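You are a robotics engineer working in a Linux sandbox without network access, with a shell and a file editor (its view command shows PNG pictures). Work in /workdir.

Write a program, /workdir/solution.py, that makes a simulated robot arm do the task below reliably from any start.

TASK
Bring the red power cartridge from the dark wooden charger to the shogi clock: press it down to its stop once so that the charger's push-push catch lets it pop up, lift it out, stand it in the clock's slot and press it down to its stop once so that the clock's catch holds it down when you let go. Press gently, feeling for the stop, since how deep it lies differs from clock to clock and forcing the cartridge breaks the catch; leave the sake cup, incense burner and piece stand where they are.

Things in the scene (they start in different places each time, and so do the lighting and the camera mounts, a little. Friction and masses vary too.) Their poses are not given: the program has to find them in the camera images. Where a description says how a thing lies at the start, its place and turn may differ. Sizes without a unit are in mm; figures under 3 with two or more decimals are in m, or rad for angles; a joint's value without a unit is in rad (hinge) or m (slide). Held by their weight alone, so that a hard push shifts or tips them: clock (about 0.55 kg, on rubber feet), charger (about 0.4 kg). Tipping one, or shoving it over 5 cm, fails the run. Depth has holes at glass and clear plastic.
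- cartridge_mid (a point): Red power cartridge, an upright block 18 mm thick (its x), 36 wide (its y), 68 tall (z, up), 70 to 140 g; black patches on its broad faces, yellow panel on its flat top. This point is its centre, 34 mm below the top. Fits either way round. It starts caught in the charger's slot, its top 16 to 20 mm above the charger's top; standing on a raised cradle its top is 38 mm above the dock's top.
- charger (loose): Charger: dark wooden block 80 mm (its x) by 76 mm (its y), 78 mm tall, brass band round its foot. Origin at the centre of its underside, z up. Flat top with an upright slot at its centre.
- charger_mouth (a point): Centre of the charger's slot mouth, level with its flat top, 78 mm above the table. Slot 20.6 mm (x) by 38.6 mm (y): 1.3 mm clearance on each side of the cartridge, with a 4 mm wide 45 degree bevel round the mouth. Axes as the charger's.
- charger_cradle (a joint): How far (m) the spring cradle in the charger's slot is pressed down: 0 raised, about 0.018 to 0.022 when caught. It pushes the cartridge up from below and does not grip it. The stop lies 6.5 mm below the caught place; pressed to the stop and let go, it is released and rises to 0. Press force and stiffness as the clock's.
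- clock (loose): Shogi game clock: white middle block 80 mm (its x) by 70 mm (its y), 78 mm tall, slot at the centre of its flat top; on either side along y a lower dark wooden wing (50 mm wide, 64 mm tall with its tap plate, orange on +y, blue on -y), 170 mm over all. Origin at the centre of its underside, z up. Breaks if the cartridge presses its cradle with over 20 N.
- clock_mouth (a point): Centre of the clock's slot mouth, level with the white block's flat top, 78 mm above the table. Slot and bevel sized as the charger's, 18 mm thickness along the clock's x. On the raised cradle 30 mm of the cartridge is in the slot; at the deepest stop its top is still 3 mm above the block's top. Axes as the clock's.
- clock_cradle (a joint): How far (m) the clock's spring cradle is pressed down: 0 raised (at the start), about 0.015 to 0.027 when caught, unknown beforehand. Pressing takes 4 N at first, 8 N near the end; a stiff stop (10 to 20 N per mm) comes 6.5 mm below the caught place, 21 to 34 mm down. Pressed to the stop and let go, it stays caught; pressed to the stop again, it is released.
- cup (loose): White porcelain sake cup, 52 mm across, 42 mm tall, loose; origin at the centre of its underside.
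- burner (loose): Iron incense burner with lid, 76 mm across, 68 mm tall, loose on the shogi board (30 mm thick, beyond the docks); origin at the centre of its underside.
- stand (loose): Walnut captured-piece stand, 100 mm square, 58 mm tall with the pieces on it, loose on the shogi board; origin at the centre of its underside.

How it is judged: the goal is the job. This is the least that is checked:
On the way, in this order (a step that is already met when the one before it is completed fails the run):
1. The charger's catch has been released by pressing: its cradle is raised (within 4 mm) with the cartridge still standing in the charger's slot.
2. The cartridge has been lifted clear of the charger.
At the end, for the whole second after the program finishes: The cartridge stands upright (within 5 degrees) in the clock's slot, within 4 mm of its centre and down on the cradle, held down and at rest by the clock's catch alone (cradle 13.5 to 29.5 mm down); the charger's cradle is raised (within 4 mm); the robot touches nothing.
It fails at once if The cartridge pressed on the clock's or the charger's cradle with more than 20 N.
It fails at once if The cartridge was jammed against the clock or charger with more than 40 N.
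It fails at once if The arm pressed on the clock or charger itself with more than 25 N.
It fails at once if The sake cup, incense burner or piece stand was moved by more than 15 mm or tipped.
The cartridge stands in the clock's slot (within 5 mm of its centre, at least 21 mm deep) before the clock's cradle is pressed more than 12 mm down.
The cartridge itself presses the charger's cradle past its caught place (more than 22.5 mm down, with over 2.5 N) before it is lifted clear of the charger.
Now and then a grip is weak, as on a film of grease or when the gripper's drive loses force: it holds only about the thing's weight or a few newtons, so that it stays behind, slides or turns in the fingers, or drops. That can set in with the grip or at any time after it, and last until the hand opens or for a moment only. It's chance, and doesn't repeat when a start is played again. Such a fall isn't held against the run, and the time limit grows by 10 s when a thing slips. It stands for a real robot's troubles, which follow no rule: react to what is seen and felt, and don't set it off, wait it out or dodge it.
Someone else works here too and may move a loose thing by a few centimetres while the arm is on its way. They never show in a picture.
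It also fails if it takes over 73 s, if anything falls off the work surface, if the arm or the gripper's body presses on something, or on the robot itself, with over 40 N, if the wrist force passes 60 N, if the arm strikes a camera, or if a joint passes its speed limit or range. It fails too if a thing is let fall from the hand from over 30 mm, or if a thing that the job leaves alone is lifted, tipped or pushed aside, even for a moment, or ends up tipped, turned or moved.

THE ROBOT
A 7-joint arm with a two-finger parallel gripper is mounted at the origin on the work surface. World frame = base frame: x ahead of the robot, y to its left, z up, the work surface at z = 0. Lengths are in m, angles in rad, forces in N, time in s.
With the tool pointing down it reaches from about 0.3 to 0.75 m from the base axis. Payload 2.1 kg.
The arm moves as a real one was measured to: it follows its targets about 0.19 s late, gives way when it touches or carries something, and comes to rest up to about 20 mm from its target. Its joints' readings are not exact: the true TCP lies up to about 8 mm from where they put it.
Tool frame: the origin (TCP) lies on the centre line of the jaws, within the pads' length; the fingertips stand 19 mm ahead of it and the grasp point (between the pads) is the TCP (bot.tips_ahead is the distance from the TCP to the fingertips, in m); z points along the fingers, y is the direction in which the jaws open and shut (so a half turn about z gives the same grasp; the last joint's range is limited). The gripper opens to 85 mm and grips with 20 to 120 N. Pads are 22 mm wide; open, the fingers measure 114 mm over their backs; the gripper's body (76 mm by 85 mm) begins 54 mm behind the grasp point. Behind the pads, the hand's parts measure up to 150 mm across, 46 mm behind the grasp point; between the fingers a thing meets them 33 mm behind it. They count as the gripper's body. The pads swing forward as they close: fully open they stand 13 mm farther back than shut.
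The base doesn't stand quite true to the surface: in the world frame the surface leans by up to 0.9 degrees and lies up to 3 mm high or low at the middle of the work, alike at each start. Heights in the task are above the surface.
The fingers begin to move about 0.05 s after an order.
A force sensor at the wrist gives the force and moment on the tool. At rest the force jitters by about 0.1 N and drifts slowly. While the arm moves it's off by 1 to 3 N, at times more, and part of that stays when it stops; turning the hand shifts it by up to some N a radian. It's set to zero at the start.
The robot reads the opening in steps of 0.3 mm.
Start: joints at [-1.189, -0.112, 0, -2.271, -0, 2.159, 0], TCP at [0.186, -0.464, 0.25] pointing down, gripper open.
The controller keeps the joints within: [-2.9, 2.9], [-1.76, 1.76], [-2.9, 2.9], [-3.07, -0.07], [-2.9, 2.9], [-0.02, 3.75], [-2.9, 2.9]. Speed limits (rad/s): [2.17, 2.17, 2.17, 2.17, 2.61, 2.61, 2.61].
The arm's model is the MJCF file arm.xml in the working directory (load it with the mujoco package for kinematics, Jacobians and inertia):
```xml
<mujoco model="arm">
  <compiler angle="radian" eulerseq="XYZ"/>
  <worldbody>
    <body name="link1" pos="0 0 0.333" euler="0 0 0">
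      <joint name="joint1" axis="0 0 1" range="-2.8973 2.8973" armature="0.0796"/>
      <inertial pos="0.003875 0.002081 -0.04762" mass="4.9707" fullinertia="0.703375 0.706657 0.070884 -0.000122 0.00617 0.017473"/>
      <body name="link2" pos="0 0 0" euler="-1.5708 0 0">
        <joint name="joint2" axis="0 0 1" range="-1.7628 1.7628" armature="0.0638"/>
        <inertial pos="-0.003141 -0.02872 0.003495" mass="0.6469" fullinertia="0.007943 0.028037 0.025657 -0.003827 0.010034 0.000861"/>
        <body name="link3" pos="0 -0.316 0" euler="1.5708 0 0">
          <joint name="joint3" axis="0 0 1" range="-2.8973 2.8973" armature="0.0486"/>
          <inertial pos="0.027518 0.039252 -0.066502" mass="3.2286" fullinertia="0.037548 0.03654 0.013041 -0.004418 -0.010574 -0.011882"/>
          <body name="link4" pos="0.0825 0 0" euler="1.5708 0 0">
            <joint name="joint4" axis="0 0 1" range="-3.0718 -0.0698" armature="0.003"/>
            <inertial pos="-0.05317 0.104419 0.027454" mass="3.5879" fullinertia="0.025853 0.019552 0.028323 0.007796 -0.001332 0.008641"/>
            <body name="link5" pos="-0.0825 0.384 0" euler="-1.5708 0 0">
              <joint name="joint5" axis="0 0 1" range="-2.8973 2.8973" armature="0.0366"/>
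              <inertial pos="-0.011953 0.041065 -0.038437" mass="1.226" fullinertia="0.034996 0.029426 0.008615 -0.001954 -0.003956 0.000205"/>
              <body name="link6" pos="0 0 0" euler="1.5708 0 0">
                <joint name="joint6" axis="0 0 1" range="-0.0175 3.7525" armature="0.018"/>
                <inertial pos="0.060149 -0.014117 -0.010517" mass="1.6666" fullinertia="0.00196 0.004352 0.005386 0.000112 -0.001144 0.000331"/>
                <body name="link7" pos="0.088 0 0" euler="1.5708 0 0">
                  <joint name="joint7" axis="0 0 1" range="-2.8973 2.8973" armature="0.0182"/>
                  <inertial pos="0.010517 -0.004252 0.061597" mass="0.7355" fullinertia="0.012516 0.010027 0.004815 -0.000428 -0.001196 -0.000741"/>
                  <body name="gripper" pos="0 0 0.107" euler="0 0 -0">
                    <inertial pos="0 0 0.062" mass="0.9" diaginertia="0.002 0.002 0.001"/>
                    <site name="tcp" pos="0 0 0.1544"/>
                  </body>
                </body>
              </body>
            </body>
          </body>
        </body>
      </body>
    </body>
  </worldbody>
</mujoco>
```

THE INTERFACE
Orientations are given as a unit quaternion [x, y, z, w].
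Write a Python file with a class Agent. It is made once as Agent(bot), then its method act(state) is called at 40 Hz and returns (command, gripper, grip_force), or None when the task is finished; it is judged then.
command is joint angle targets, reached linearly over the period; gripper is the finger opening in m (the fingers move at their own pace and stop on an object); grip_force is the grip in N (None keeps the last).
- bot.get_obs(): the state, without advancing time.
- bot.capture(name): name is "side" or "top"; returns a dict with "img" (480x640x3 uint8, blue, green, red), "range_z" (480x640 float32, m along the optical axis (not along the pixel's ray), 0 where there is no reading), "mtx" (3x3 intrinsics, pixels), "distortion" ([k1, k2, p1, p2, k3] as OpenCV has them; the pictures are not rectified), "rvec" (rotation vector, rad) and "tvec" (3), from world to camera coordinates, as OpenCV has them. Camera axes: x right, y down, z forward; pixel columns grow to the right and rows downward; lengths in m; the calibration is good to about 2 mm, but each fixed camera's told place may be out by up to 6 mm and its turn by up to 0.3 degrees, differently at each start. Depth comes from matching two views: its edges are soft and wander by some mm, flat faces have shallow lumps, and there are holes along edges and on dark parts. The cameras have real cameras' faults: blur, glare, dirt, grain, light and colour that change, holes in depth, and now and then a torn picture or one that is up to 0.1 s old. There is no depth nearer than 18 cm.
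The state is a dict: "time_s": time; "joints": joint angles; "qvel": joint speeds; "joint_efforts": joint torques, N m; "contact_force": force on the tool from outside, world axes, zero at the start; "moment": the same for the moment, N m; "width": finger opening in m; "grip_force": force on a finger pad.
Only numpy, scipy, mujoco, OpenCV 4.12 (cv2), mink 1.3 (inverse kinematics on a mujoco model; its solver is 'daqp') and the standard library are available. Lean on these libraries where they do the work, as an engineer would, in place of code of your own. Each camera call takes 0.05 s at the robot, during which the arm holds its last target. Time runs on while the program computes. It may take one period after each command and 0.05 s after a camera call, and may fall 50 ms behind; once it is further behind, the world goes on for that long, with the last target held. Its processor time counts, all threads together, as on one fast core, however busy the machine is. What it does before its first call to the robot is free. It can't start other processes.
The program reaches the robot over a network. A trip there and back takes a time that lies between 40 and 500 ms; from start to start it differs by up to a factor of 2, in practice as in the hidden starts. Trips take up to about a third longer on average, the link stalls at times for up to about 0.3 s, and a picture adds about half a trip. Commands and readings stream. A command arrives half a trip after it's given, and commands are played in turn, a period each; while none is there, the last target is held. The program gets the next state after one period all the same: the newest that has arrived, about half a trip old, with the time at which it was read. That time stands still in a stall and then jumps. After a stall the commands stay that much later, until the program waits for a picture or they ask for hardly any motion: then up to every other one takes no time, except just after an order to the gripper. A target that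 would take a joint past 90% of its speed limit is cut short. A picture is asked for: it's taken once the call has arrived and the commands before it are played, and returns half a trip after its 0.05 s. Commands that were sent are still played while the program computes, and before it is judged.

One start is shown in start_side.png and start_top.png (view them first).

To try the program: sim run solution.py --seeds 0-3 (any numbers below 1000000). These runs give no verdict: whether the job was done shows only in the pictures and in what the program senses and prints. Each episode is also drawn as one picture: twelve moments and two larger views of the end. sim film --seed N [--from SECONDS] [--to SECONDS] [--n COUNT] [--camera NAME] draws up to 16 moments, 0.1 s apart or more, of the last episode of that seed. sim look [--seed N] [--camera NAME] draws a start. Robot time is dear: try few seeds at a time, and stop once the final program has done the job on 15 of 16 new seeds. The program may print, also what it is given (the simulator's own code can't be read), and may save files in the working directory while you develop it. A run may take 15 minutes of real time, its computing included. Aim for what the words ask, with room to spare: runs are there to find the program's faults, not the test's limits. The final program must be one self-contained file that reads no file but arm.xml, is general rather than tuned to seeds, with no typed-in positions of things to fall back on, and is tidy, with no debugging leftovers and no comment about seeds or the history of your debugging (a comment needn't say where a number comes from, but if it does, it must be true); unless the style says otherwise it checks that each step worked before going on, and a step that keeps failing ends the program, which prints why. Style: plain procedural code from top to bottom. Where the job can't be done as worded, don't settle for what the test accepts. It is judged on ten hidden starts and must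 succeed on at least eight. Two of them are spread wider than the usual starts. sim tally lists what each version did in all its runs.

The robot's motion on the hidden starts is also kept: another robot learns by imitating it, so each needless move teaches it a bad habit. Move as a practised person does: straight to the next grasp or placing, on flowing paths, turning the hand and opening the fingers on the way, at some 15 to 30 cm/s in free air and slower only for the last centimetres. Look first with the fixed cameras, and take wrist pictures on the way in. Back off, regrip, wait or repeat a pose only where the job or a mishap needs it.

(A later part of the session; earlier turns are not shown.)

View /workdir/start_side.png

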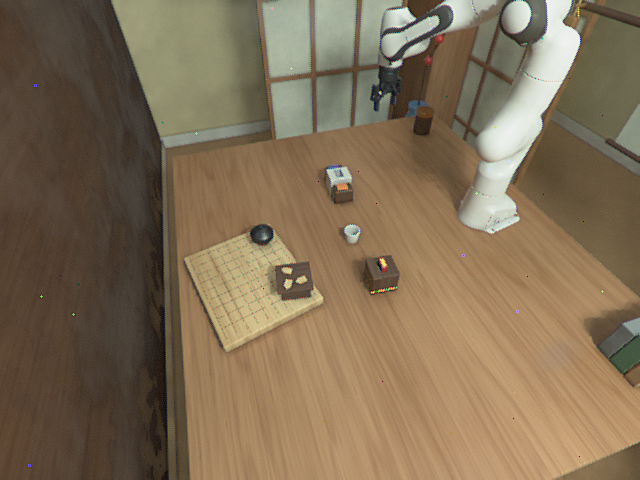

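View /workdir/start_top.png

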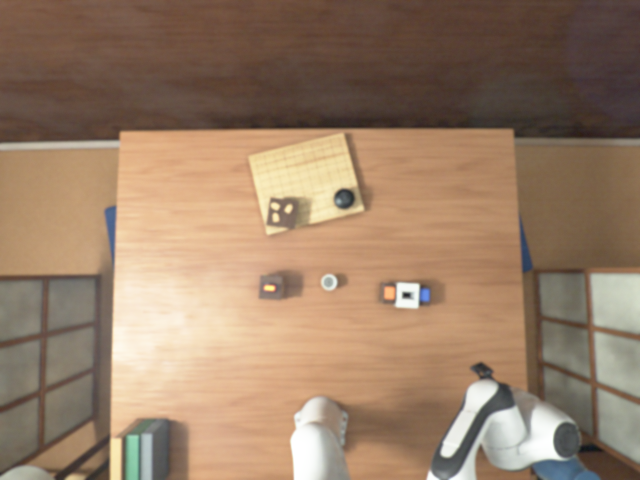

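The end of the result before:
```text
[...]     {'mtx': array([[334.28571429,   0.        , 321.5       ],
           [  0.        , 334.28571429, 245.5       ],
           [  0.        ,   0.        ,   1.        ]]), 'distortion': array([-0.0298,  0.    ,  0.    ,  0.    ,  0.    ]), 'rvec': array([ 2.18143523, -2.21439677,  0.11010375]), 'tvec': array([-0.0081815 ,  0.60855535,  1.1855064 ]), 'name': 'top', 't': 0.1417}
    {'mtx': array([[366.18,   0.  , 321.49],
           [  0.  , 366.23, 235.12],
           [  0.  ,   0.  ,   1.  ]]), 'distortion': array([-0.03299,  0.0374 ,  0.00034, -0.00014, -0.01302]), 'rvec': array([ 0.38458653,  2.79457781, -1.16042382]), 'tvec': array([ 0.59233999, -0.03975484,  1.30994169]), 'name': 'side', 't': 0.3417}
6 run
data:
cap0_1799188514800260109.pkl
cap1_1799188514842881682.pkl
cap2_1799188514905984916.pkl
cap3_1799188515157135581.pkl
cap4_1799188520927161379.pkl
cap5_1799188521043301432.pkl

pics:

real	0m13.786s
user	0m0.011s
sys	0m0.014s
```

```bash
cd /workdir; cat > v.py <<'E'
import pickle,glob,cv2,numpy as np
fs=sorted(glob.glob('data/cap*'))
def cloud(c):
    v,u=np.mgrid[:480,:640]
    n=cv2.undistortPoints(np.stack([u,v],-1).reshape(-1,1,2).astype(np.float32),c['mtx'],c['distortion']).reshape(480,640,2)
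    p=np.dstack([n,np.ones((480,640))])*c['range_z'][...,None]
    R=cv2.Rodrigues(c['rvec'])[0]
    return (p-c['tvec'])@R
if __name__=='__main__':
  for ci,(x0,x1,y0,y1) in enumerate([(200,460,220,350),(250,450,140,320)]):
    rows=[]
    for f in fs:
        st,o=pickle.load(open(f,'rb')); c=o[ci]
        P=cloud(c); h=cv2.applyColorMap(np.clip((P[...,2]+.01)/.12*255,0,255).astype(np.uint8),cv2.COLORMAP_TURBO); h[c['range_z']==0]=0
        print(-cv2.Rodrigues(c['rvec'])[0].T@c['tvec'])
        rows.append(cv2.resize(np.hstack([c['img'][y0:y1,x0:x1],h[y0:y1,x0:x1]]),None,fx=3,fy=3,interpolation=cv2.INTER_NEAREST))
    cv2.imwrite(f'v{ci}.png',np.vstack(rows[:5]) if ci==0 else np.vstack(rows[:3]))
E
python v.py; python -c "import matplotlib; print(1)"
```

View /workdir/v0.png

View /workdir/v1.png

```text
[0.51169589 0.00534557 1.23532325]
[0.53621175 0.0055627  1.24131354]
[0.52317336 0.02235178 1.24035909]
[ 0.5290059  -0.00543449  1.21420711]
[ 0.51278401 -0.0077234   1.23883092]
[0.52156513 0.01709969 1.22617674]
[0.83063688 0.7693315  0.89956878]
[0.81048951 0.77872235 0.88593959]
[0.82711252 0.77347681 0.92131939]
[0.83093681 0.75486138 0.88528873]
[0.84640582 0.74233207 0.91423204]
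[0.8137135  0.76607502 0.90520371]
Traceback (most recent call last):
  File "<string>", line 1, in <module>
    import matplotlib; print(1)
    ^^^^^^^^^^^^^^^^^
ModuleNotFoundError: No module named 'matplotlib'
```

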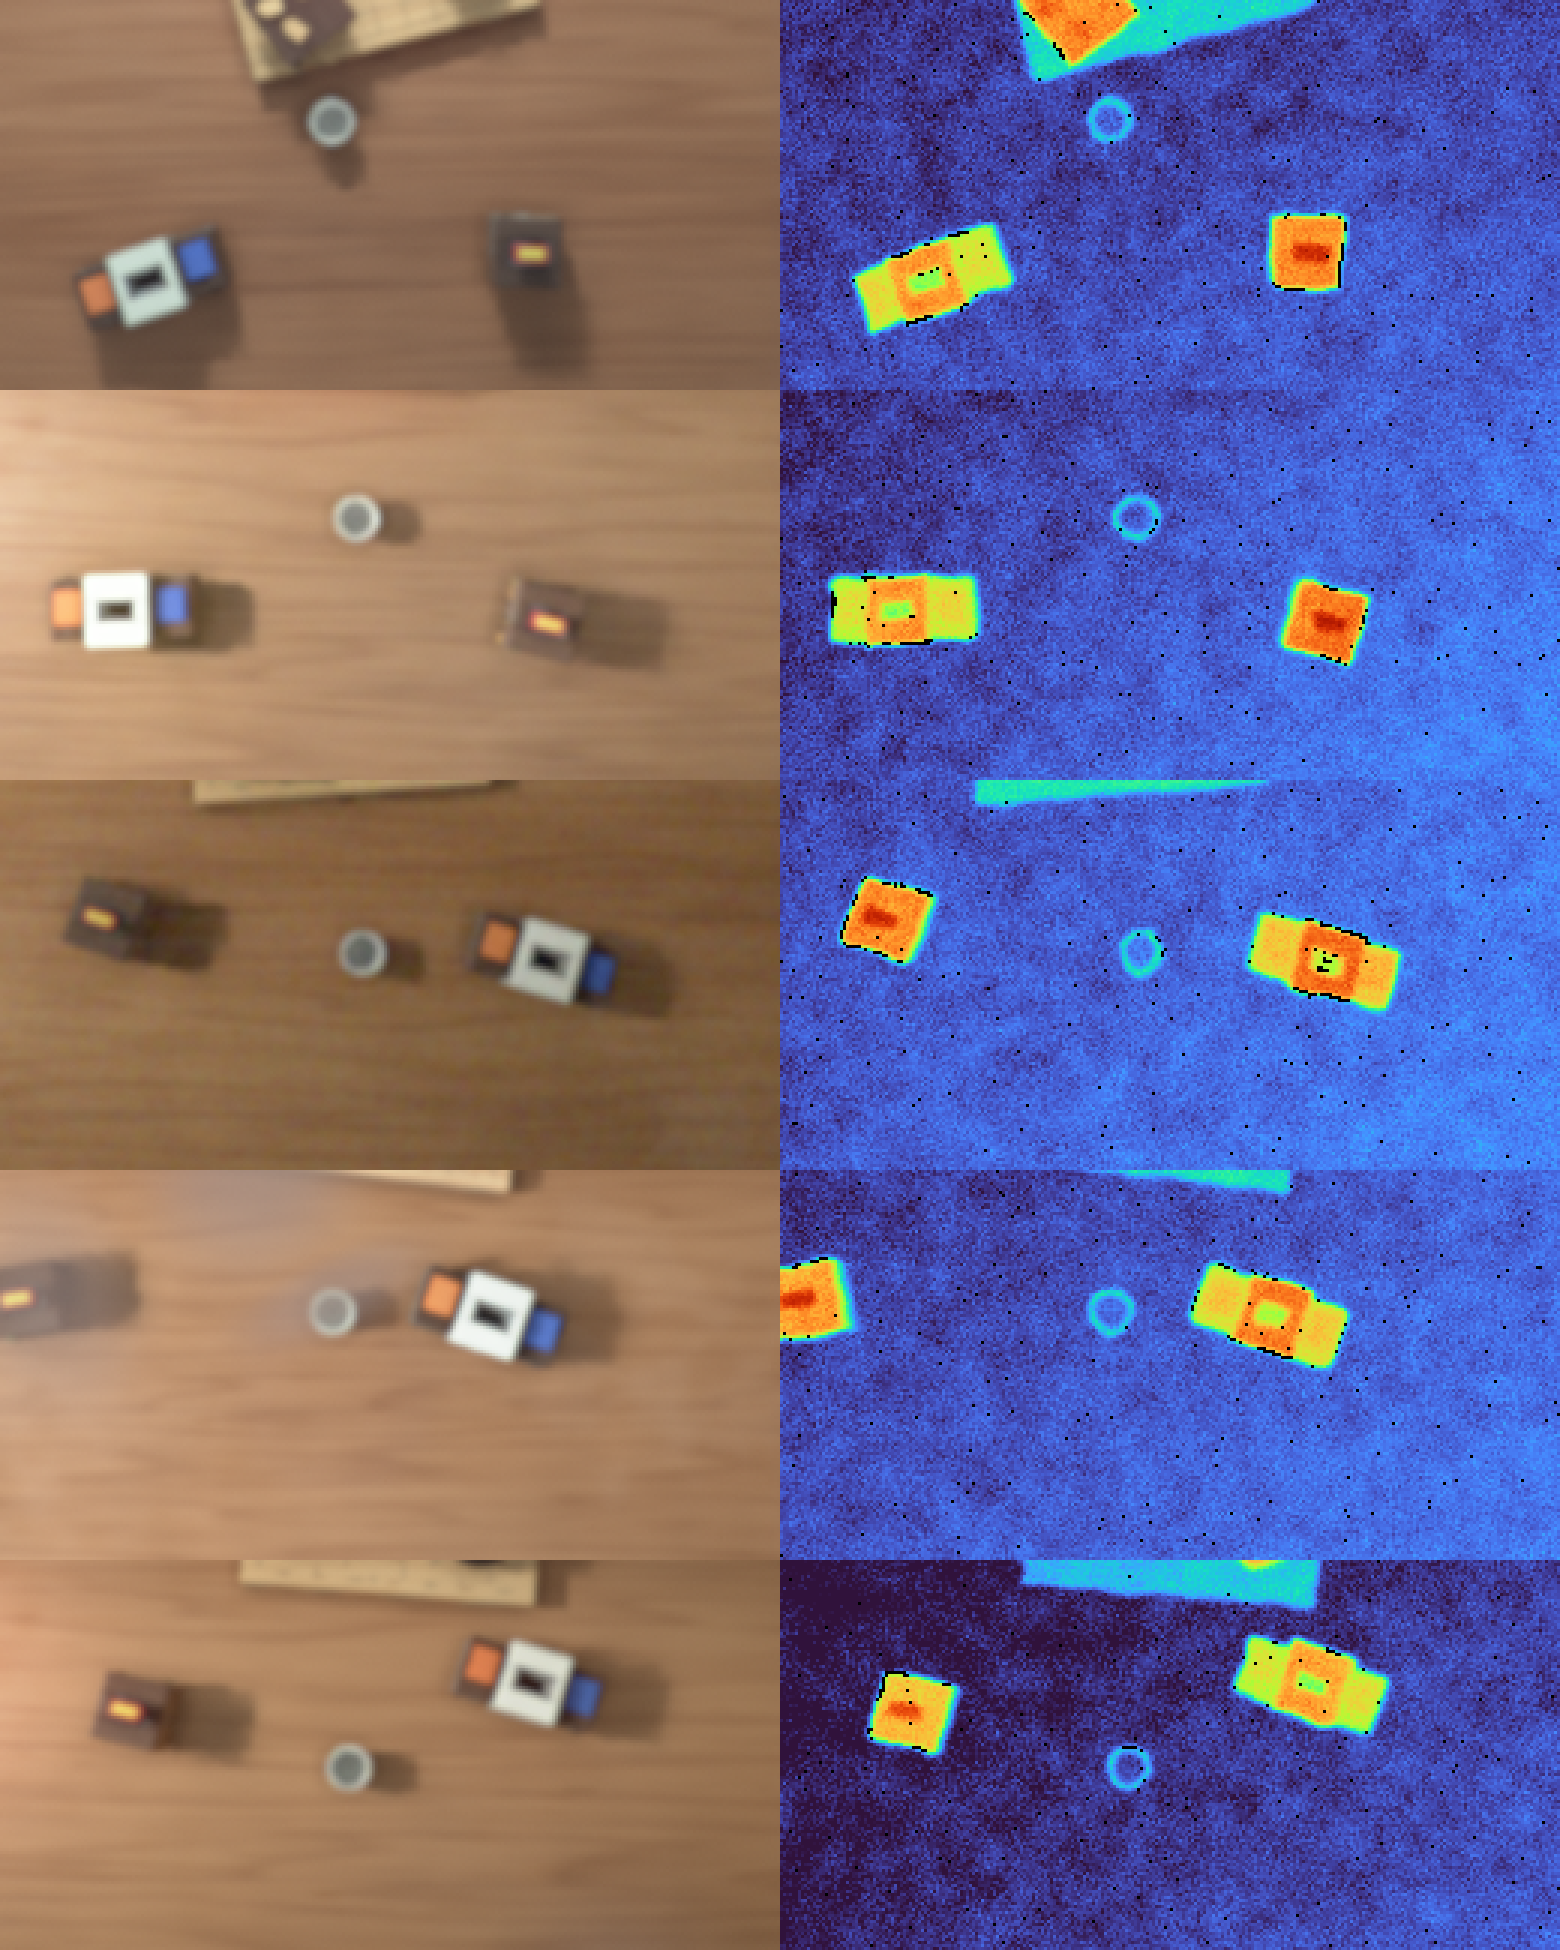

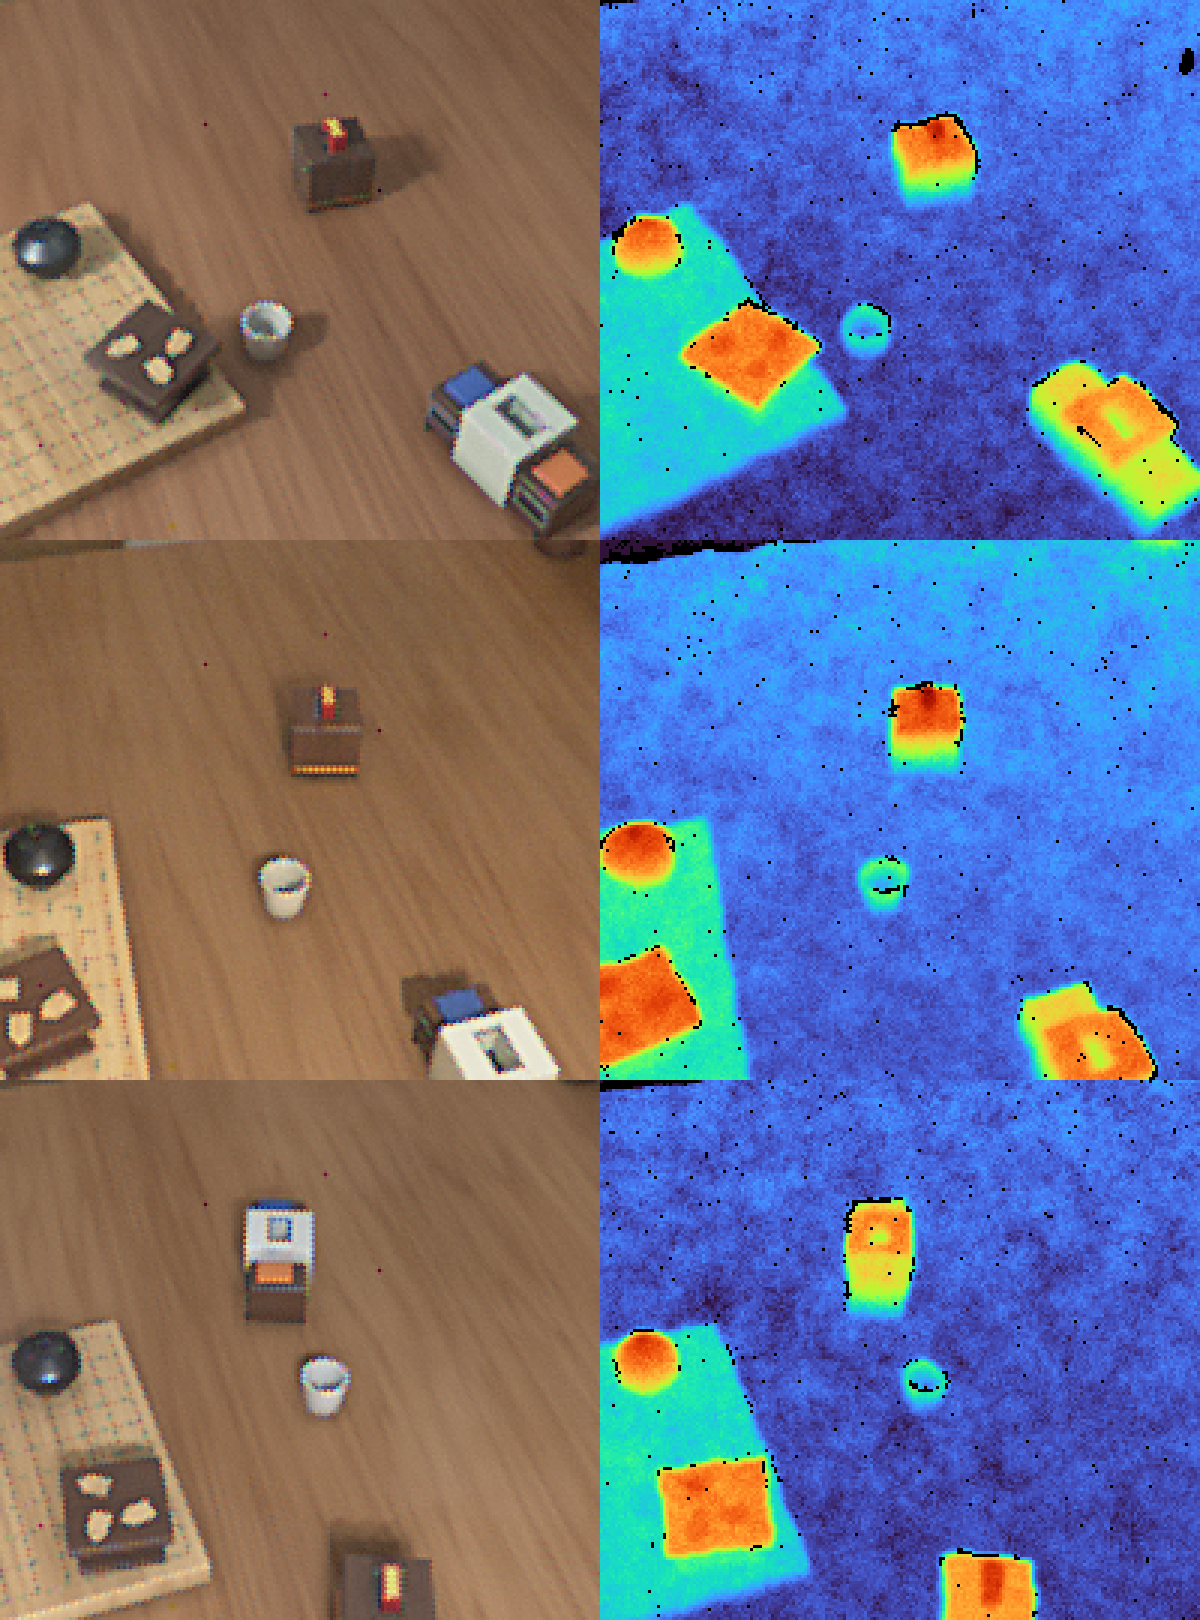

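```bash
cd /workdir; cat > sysid.py <<'E'
import numpy as np, pickle, time, os, cv2, mujoco
from scipy.spatial.transform import Rotation as Ro
m=mujoco.MjModel.from_xml_path('arm.xml'); d=mujoco.MjData(m)
def fk(q):
    d.qpos[:]=q; mujoco.mj_kinematics(m,d); mujoco.mj_comPos(m,d)
    J=np.zeros((6,7)); mujoco.mj_jacSite(m,d,J[:3],J[3:],0)
    return d.site_xpos[0].copy(),d.site_xmat[0].reshape(3,3).copy(),J
def ik(q,p,R):
    q=q.copy()
    for i in range(4):
        a,B,J=fk(q); e=np.r_[p-a,Ro.from_matrix(R@B.T).as_rotvec()]
        q+=np.linalg.solve(np.vstack([J,np.eye(7)[2]]),np.r_[e,-q[2]])
    return q
def cloud(c):
    v,u=np.mgrid[:480,:640]
    n=cv2.undistortPoints(np.stack([u,v],-1).reshape(-1,1,2).astype(np.float32),c['mtx'],c['distortion']).reshape(480,640,2)
    p=np.dstack([n,np.ones((480,640))])*c['range_z'][...,None]
    return (p-c['tvec'])@cv2.Rodrigues(c['rvec'])[0]
def down(a): # jaw axis heading a
    y=np.array([np.cos(a),np.sin(a),0]); z=np.array([0,0,-1.]); return np.c_[np.cross(y,z),y,z]
class Agent:
    def __init__(s,bot): s.bot=bot; s.g=s.run(); s.log=[]; s.pics=[]; s.w=0.; s.tag=''
    def act(s,st):
        s.st=st
        try: next(s.g)
        except StopIteration:
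            pickle.dump((s.log,s.pics),open(f'/workdir/data/sys_{time.time_ns()}.pkl','wb')); return None
        s.q=ik(s.q,s.p,s.R); s.log.append(dict(st,cmd=s.q.copy(),tag=s.tag)); return s.q,s.w,40
    def cap(s):
        for n in('top','side'):
            c=s.bot.capture(n); c['name']=n; c['st']=s.bot.get_obs(); s.pics.append(c)
    def mv(s,p,T,R=None,lin=False):
        p0=s.p.copy(); R0=s.R; r=Ro.from_matrix((R if R is not None else R0)@R0.T).as_rotvec(); n=int(T*40)
        for i in range(1,n+1):
            u=i/n; u=u if lin else u**3*(10-15*u+6*u*u)
            s.p=p0+(p-p0)*u; s.R=Ro.from_rotvec(r*u).as_matrix()@R0; yield
    def hold(s,T):
        for i in range(int(T*40)): yield
    def servo(s,p,T):
        for i in range(int(T*40)):
            s.p=s.p+(p-fk(s.st['joints'])[0])*1.5/40; yield
    def run(s):
        s.q=s.st['joints'].copy(); s.p,s.R,_=fk(s.q); s.cap()
        P=cloud(s.pics[0]); roi=(P[...,0]>.25)&(P[...,0]<.75)&(abs(P[...,1])<.42)
        t=P[roi&(abs(P[...,2])<.02)]; co=np.linalg.lstsq(np.c_[t[:,:2],np.ones(len(t))],t[:,2],rcond=None)[0]
        h=P[...,2]-P[...,:2]@co[:2]-co[2]
        n,l=cv2.connectedComponents((roi&(h>.055)&(h<.12)).astype(np.uint8))
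        for i in range(1,n):
            c,sz,a=cv2.minAreaRect(P[l==i][:,:2].astype(np.float32)*1000); a=np.radians((a+45)%90-45)
            if max(sz)>150: ck=np.r_[np.array(c)/1000,a]
            elif 65<min(sz) and max(sz)<92 and c[0]<560: ch=np.r_[np.array(c)/1000,a]
        print(ch,ck,co,s.R)
        p=np.r_[ch[:2],.078+.018+.019+.04]
        s.tag='go'; yield from s.mv(p,3,down(ch[2]+np.pi)); yield from s.hold(1)
        s.tag='servo'; yield from s.servo(p,2.5); s.cap(); yield from s.hold(.5)
        s.tag='ramps'
        for ax in range(3):
            for k in (.02,-.04,.02):
                yield from s.mv(s.p+np.eye(3)[ax]*k,abs(k)/.03,lin=True); yield from s.hold(.5)
        s.tag='servo'; p[2]-=.025; yield from s.servo(p,3); s.cap(); yield from s.hold(.3)
        f0=s.st['contact_force'].copy(); s.tag='press'
        for i in range(300):
            e=p-fk(s.st['joints'])[0]
            s.p=s.p+np.r_[e[:2]*1.5/40,-.012/40]; yield
            if s.st['contact_force'][2]-f0[2]>12: break
        s.tag='hold'; yield from s.hold(.5)
        s.tag='up'; yield from s.mv(s.p+[0,0,.075],2.5); s.w=.05; yield from s.hold(.6); s.cap()
        p[2]=.078+.038-.005; s.tag='servo'; yield from s.servo(p,3); s.cap()
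        s.tag='grip'; s.w=0; yield from s.hold(1.2)
        s.tag='lift'; yield from s.mv(s.p+[0,0,.075],2); yield from s.hold(.5); s.cap()
        p=np.r_[ck[:2],.078+.063+.025]
        s.tag='carry'; yield from s.mv(p+[0,0,.02],2.5,down(ck[2]+np.pi)); yield from s.servo(p,3); s.cap()
E
sim run sysid.py --seeds 0-0; sim run sysid.py --seeds 2-2; ls data pics
```

```text
seed 0: stopped at 0.52 s: the program stopped with an error, or used up its computing time (0.52 s)
  peaks (forces smoothed over 0.04 s; joint_speed as a share of its limit): {'wrist_N': 0.06, 'joint_speed': 0.0}
  printed:
    Traceback (most recent call last):
      File "/workdir/sysid.py", line 25, in act
        try: next(s.g)
             ~~~~^^^^^
      File "/workdir/sysid.py", line 52, in run
        print(ch,ck,co,s.R)
              ^^
    UnboundLocalError: cannot access local variable 'ch' where it is not associated with a value
1 run
seed 2: ran (47.03 s)
  peaks (forces smoothed over 0.04 s; joint_speed as a share of its limit): {'wrist_N': 15.37, 'joint_speed': 0.69}; upsets: ['clock was moved 19 mm at 41.7 s']
  printed:
    [ 0.54305676  0.28431223 -0.30362886] [ 0.50141159 -0.23149728 -0.29466679] [-0.00529421 -0.00894949  0.0066847 ] [[ 3.72623956e-01 -9.27980349e-01 -1.96428383e-03]
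     [-9.27967521e-01 -3.72629133e-01  4.87935448e-03]
     [-5.25989445e-03  4.62723146e-06 -9.99986167e-01]]
seed 2 drawn, picture: /workdir/pics/film_8_2.png
1 run
data:
cap0_1799188514800260109.pkl
cap1_1799188514842881682.pkl
cap2_1799188514905984916.pkl
cap3_1799188515157135581.pkl
cap4_1799188520927161379.pkl
cap5_1799188521043301432.pkl
sys_1799188615987684990.pkl

pics:
film_8_2.png
```

View /workdir/pics/film_8_2.png

```bash
cd /workdir; cat > plot.py <<'E'
import numpy as np,cv2
def plot(fn,t,panels,W=1700,H=230,marks=()):
    ims=[]; cols=[(0,0,220),(0,150,0),(220,0,0),(0,150,220),(200,0,200),(150,150,0),(0,0,0)]
    for name,Y in panels:
        Y=np.asarray(Y,float).reshape(len(t),-1); im=np.full((H,W,3),255,np.uint8); lo,hi=np.nanmin(Y),np.nanmax(Y)+1e-9
        X=lambda a:(60+(a-t[0])/(t[-1]-t[0])*(W-70)); V=lambda y:H-15-(y-lo)/(hi-lo)*(H-30)
        st=10**np.floor(np.log10((hi-lo)/3)); st*=1 if (hi-lo)/st<9 else 2 if (hi-lo)/st<18 else 5
        for y in np.arange(np.ceil(lo/st)*st,hi,st):
            cv2.line(im,(60,int(V(y))),(W,int(V(y))),(225,)*3); cv2.putText(im,f'{y:.4g}' if abs(y)>1e-9 else '0',(2,int(V(y))+4),0,.4,(0,0,0))
        for a in np.arange(np.ceil(t[0]),t[-1]):
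            cv2.line(im,(int(X(a)),0),(int(X(a)),H),(225,)*3); cv2.putText(im,f'{a:.0f}',(int(X(a)),H-2),0,.4,(0,0,0))
        for k in range(Y.shape[1]): cv2.polylines(im,[np.c_[X(t),V(Y[:,k])].astype(np.int32)],False,cols[k],1,cv2.LINE_AA)
        cv2.putText(im,name,(70,14),0,.5,(0,0,0)); ims.append(im)
    cv2.imwrite(fn,np.vstack(ims))
E
cat > a.py <<'E'
import pickle,glob,numpy as np,cv2
from sysid import *; from plot import plot
np.set_printoptions(precision=3,suppress=True,linewidth=160)
L,pics=pickle.load(open(sorted(glob.glob('data/sys*'))[-1],'rb'))
g=lambda k:np.array([l[k] for l in L]); t=g('time_s')
P=np.array([fk(q)[0] for q in g('joints')])*1e3; C=np.array([fk(q)[0] for q in g('cmd')])*1e3
E=np.array([Ro.from_matrix(fk(a)[1]@fk(b)[1].T).as_rotvec() for a,b in zip(g('joints'),g('cmd'))])
s=(t>3.3)&(t<41)
plot('p.png',t[s],[(n,np.c_[C[s,i],P[s,i]]) for i,n in enumerate('xyz')]+[('F',g('contact_force')[s]),('M',g('moment')[s]),('roterr deg',np.degrees(E[s])),('qerr',(g('cmd')-g('joints'))[s]),('w',np.c_[g('width')*1e3,g('grip_force')][s])])
ims=[]
for c in pics[2:]:
    p=fk(c['st']['joints'])[0]; u=cv2.projectPoints(p[None],c['rvec'],c['tvec'],c['mtx'],c['distortion'])[0].ravel(); i=u.astype(int)
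    if c['name']=='side':
        W=cloud(c); h=cv2.applyColorMap(np.clip((W[...,2]+.01)/.25*255,0,255).astype(np.uint8),cv2.COLORMAP_TURBO); h[c['range_z']==0]=0
        col=[]
        for im in (c['img'],h):
            a=cv2.resize(im[i[1]-50:i[1]+50,i[0]-33:i[0]+33],None,fx=6,fy=6,interpolation=cv2.INTER_NEAREST); cv2.circle(a,tuple(((u-i+[33.5,50.5])*6).astype(int)),3,(0,255,0),-1); col.append(a)
        ims.append(np.vstack(col))
cv2.imwrite('v0.png',np.hstack(ims[1:]))
E
python a.py
```

View /workdir/p.png

View /workdir/v0.png

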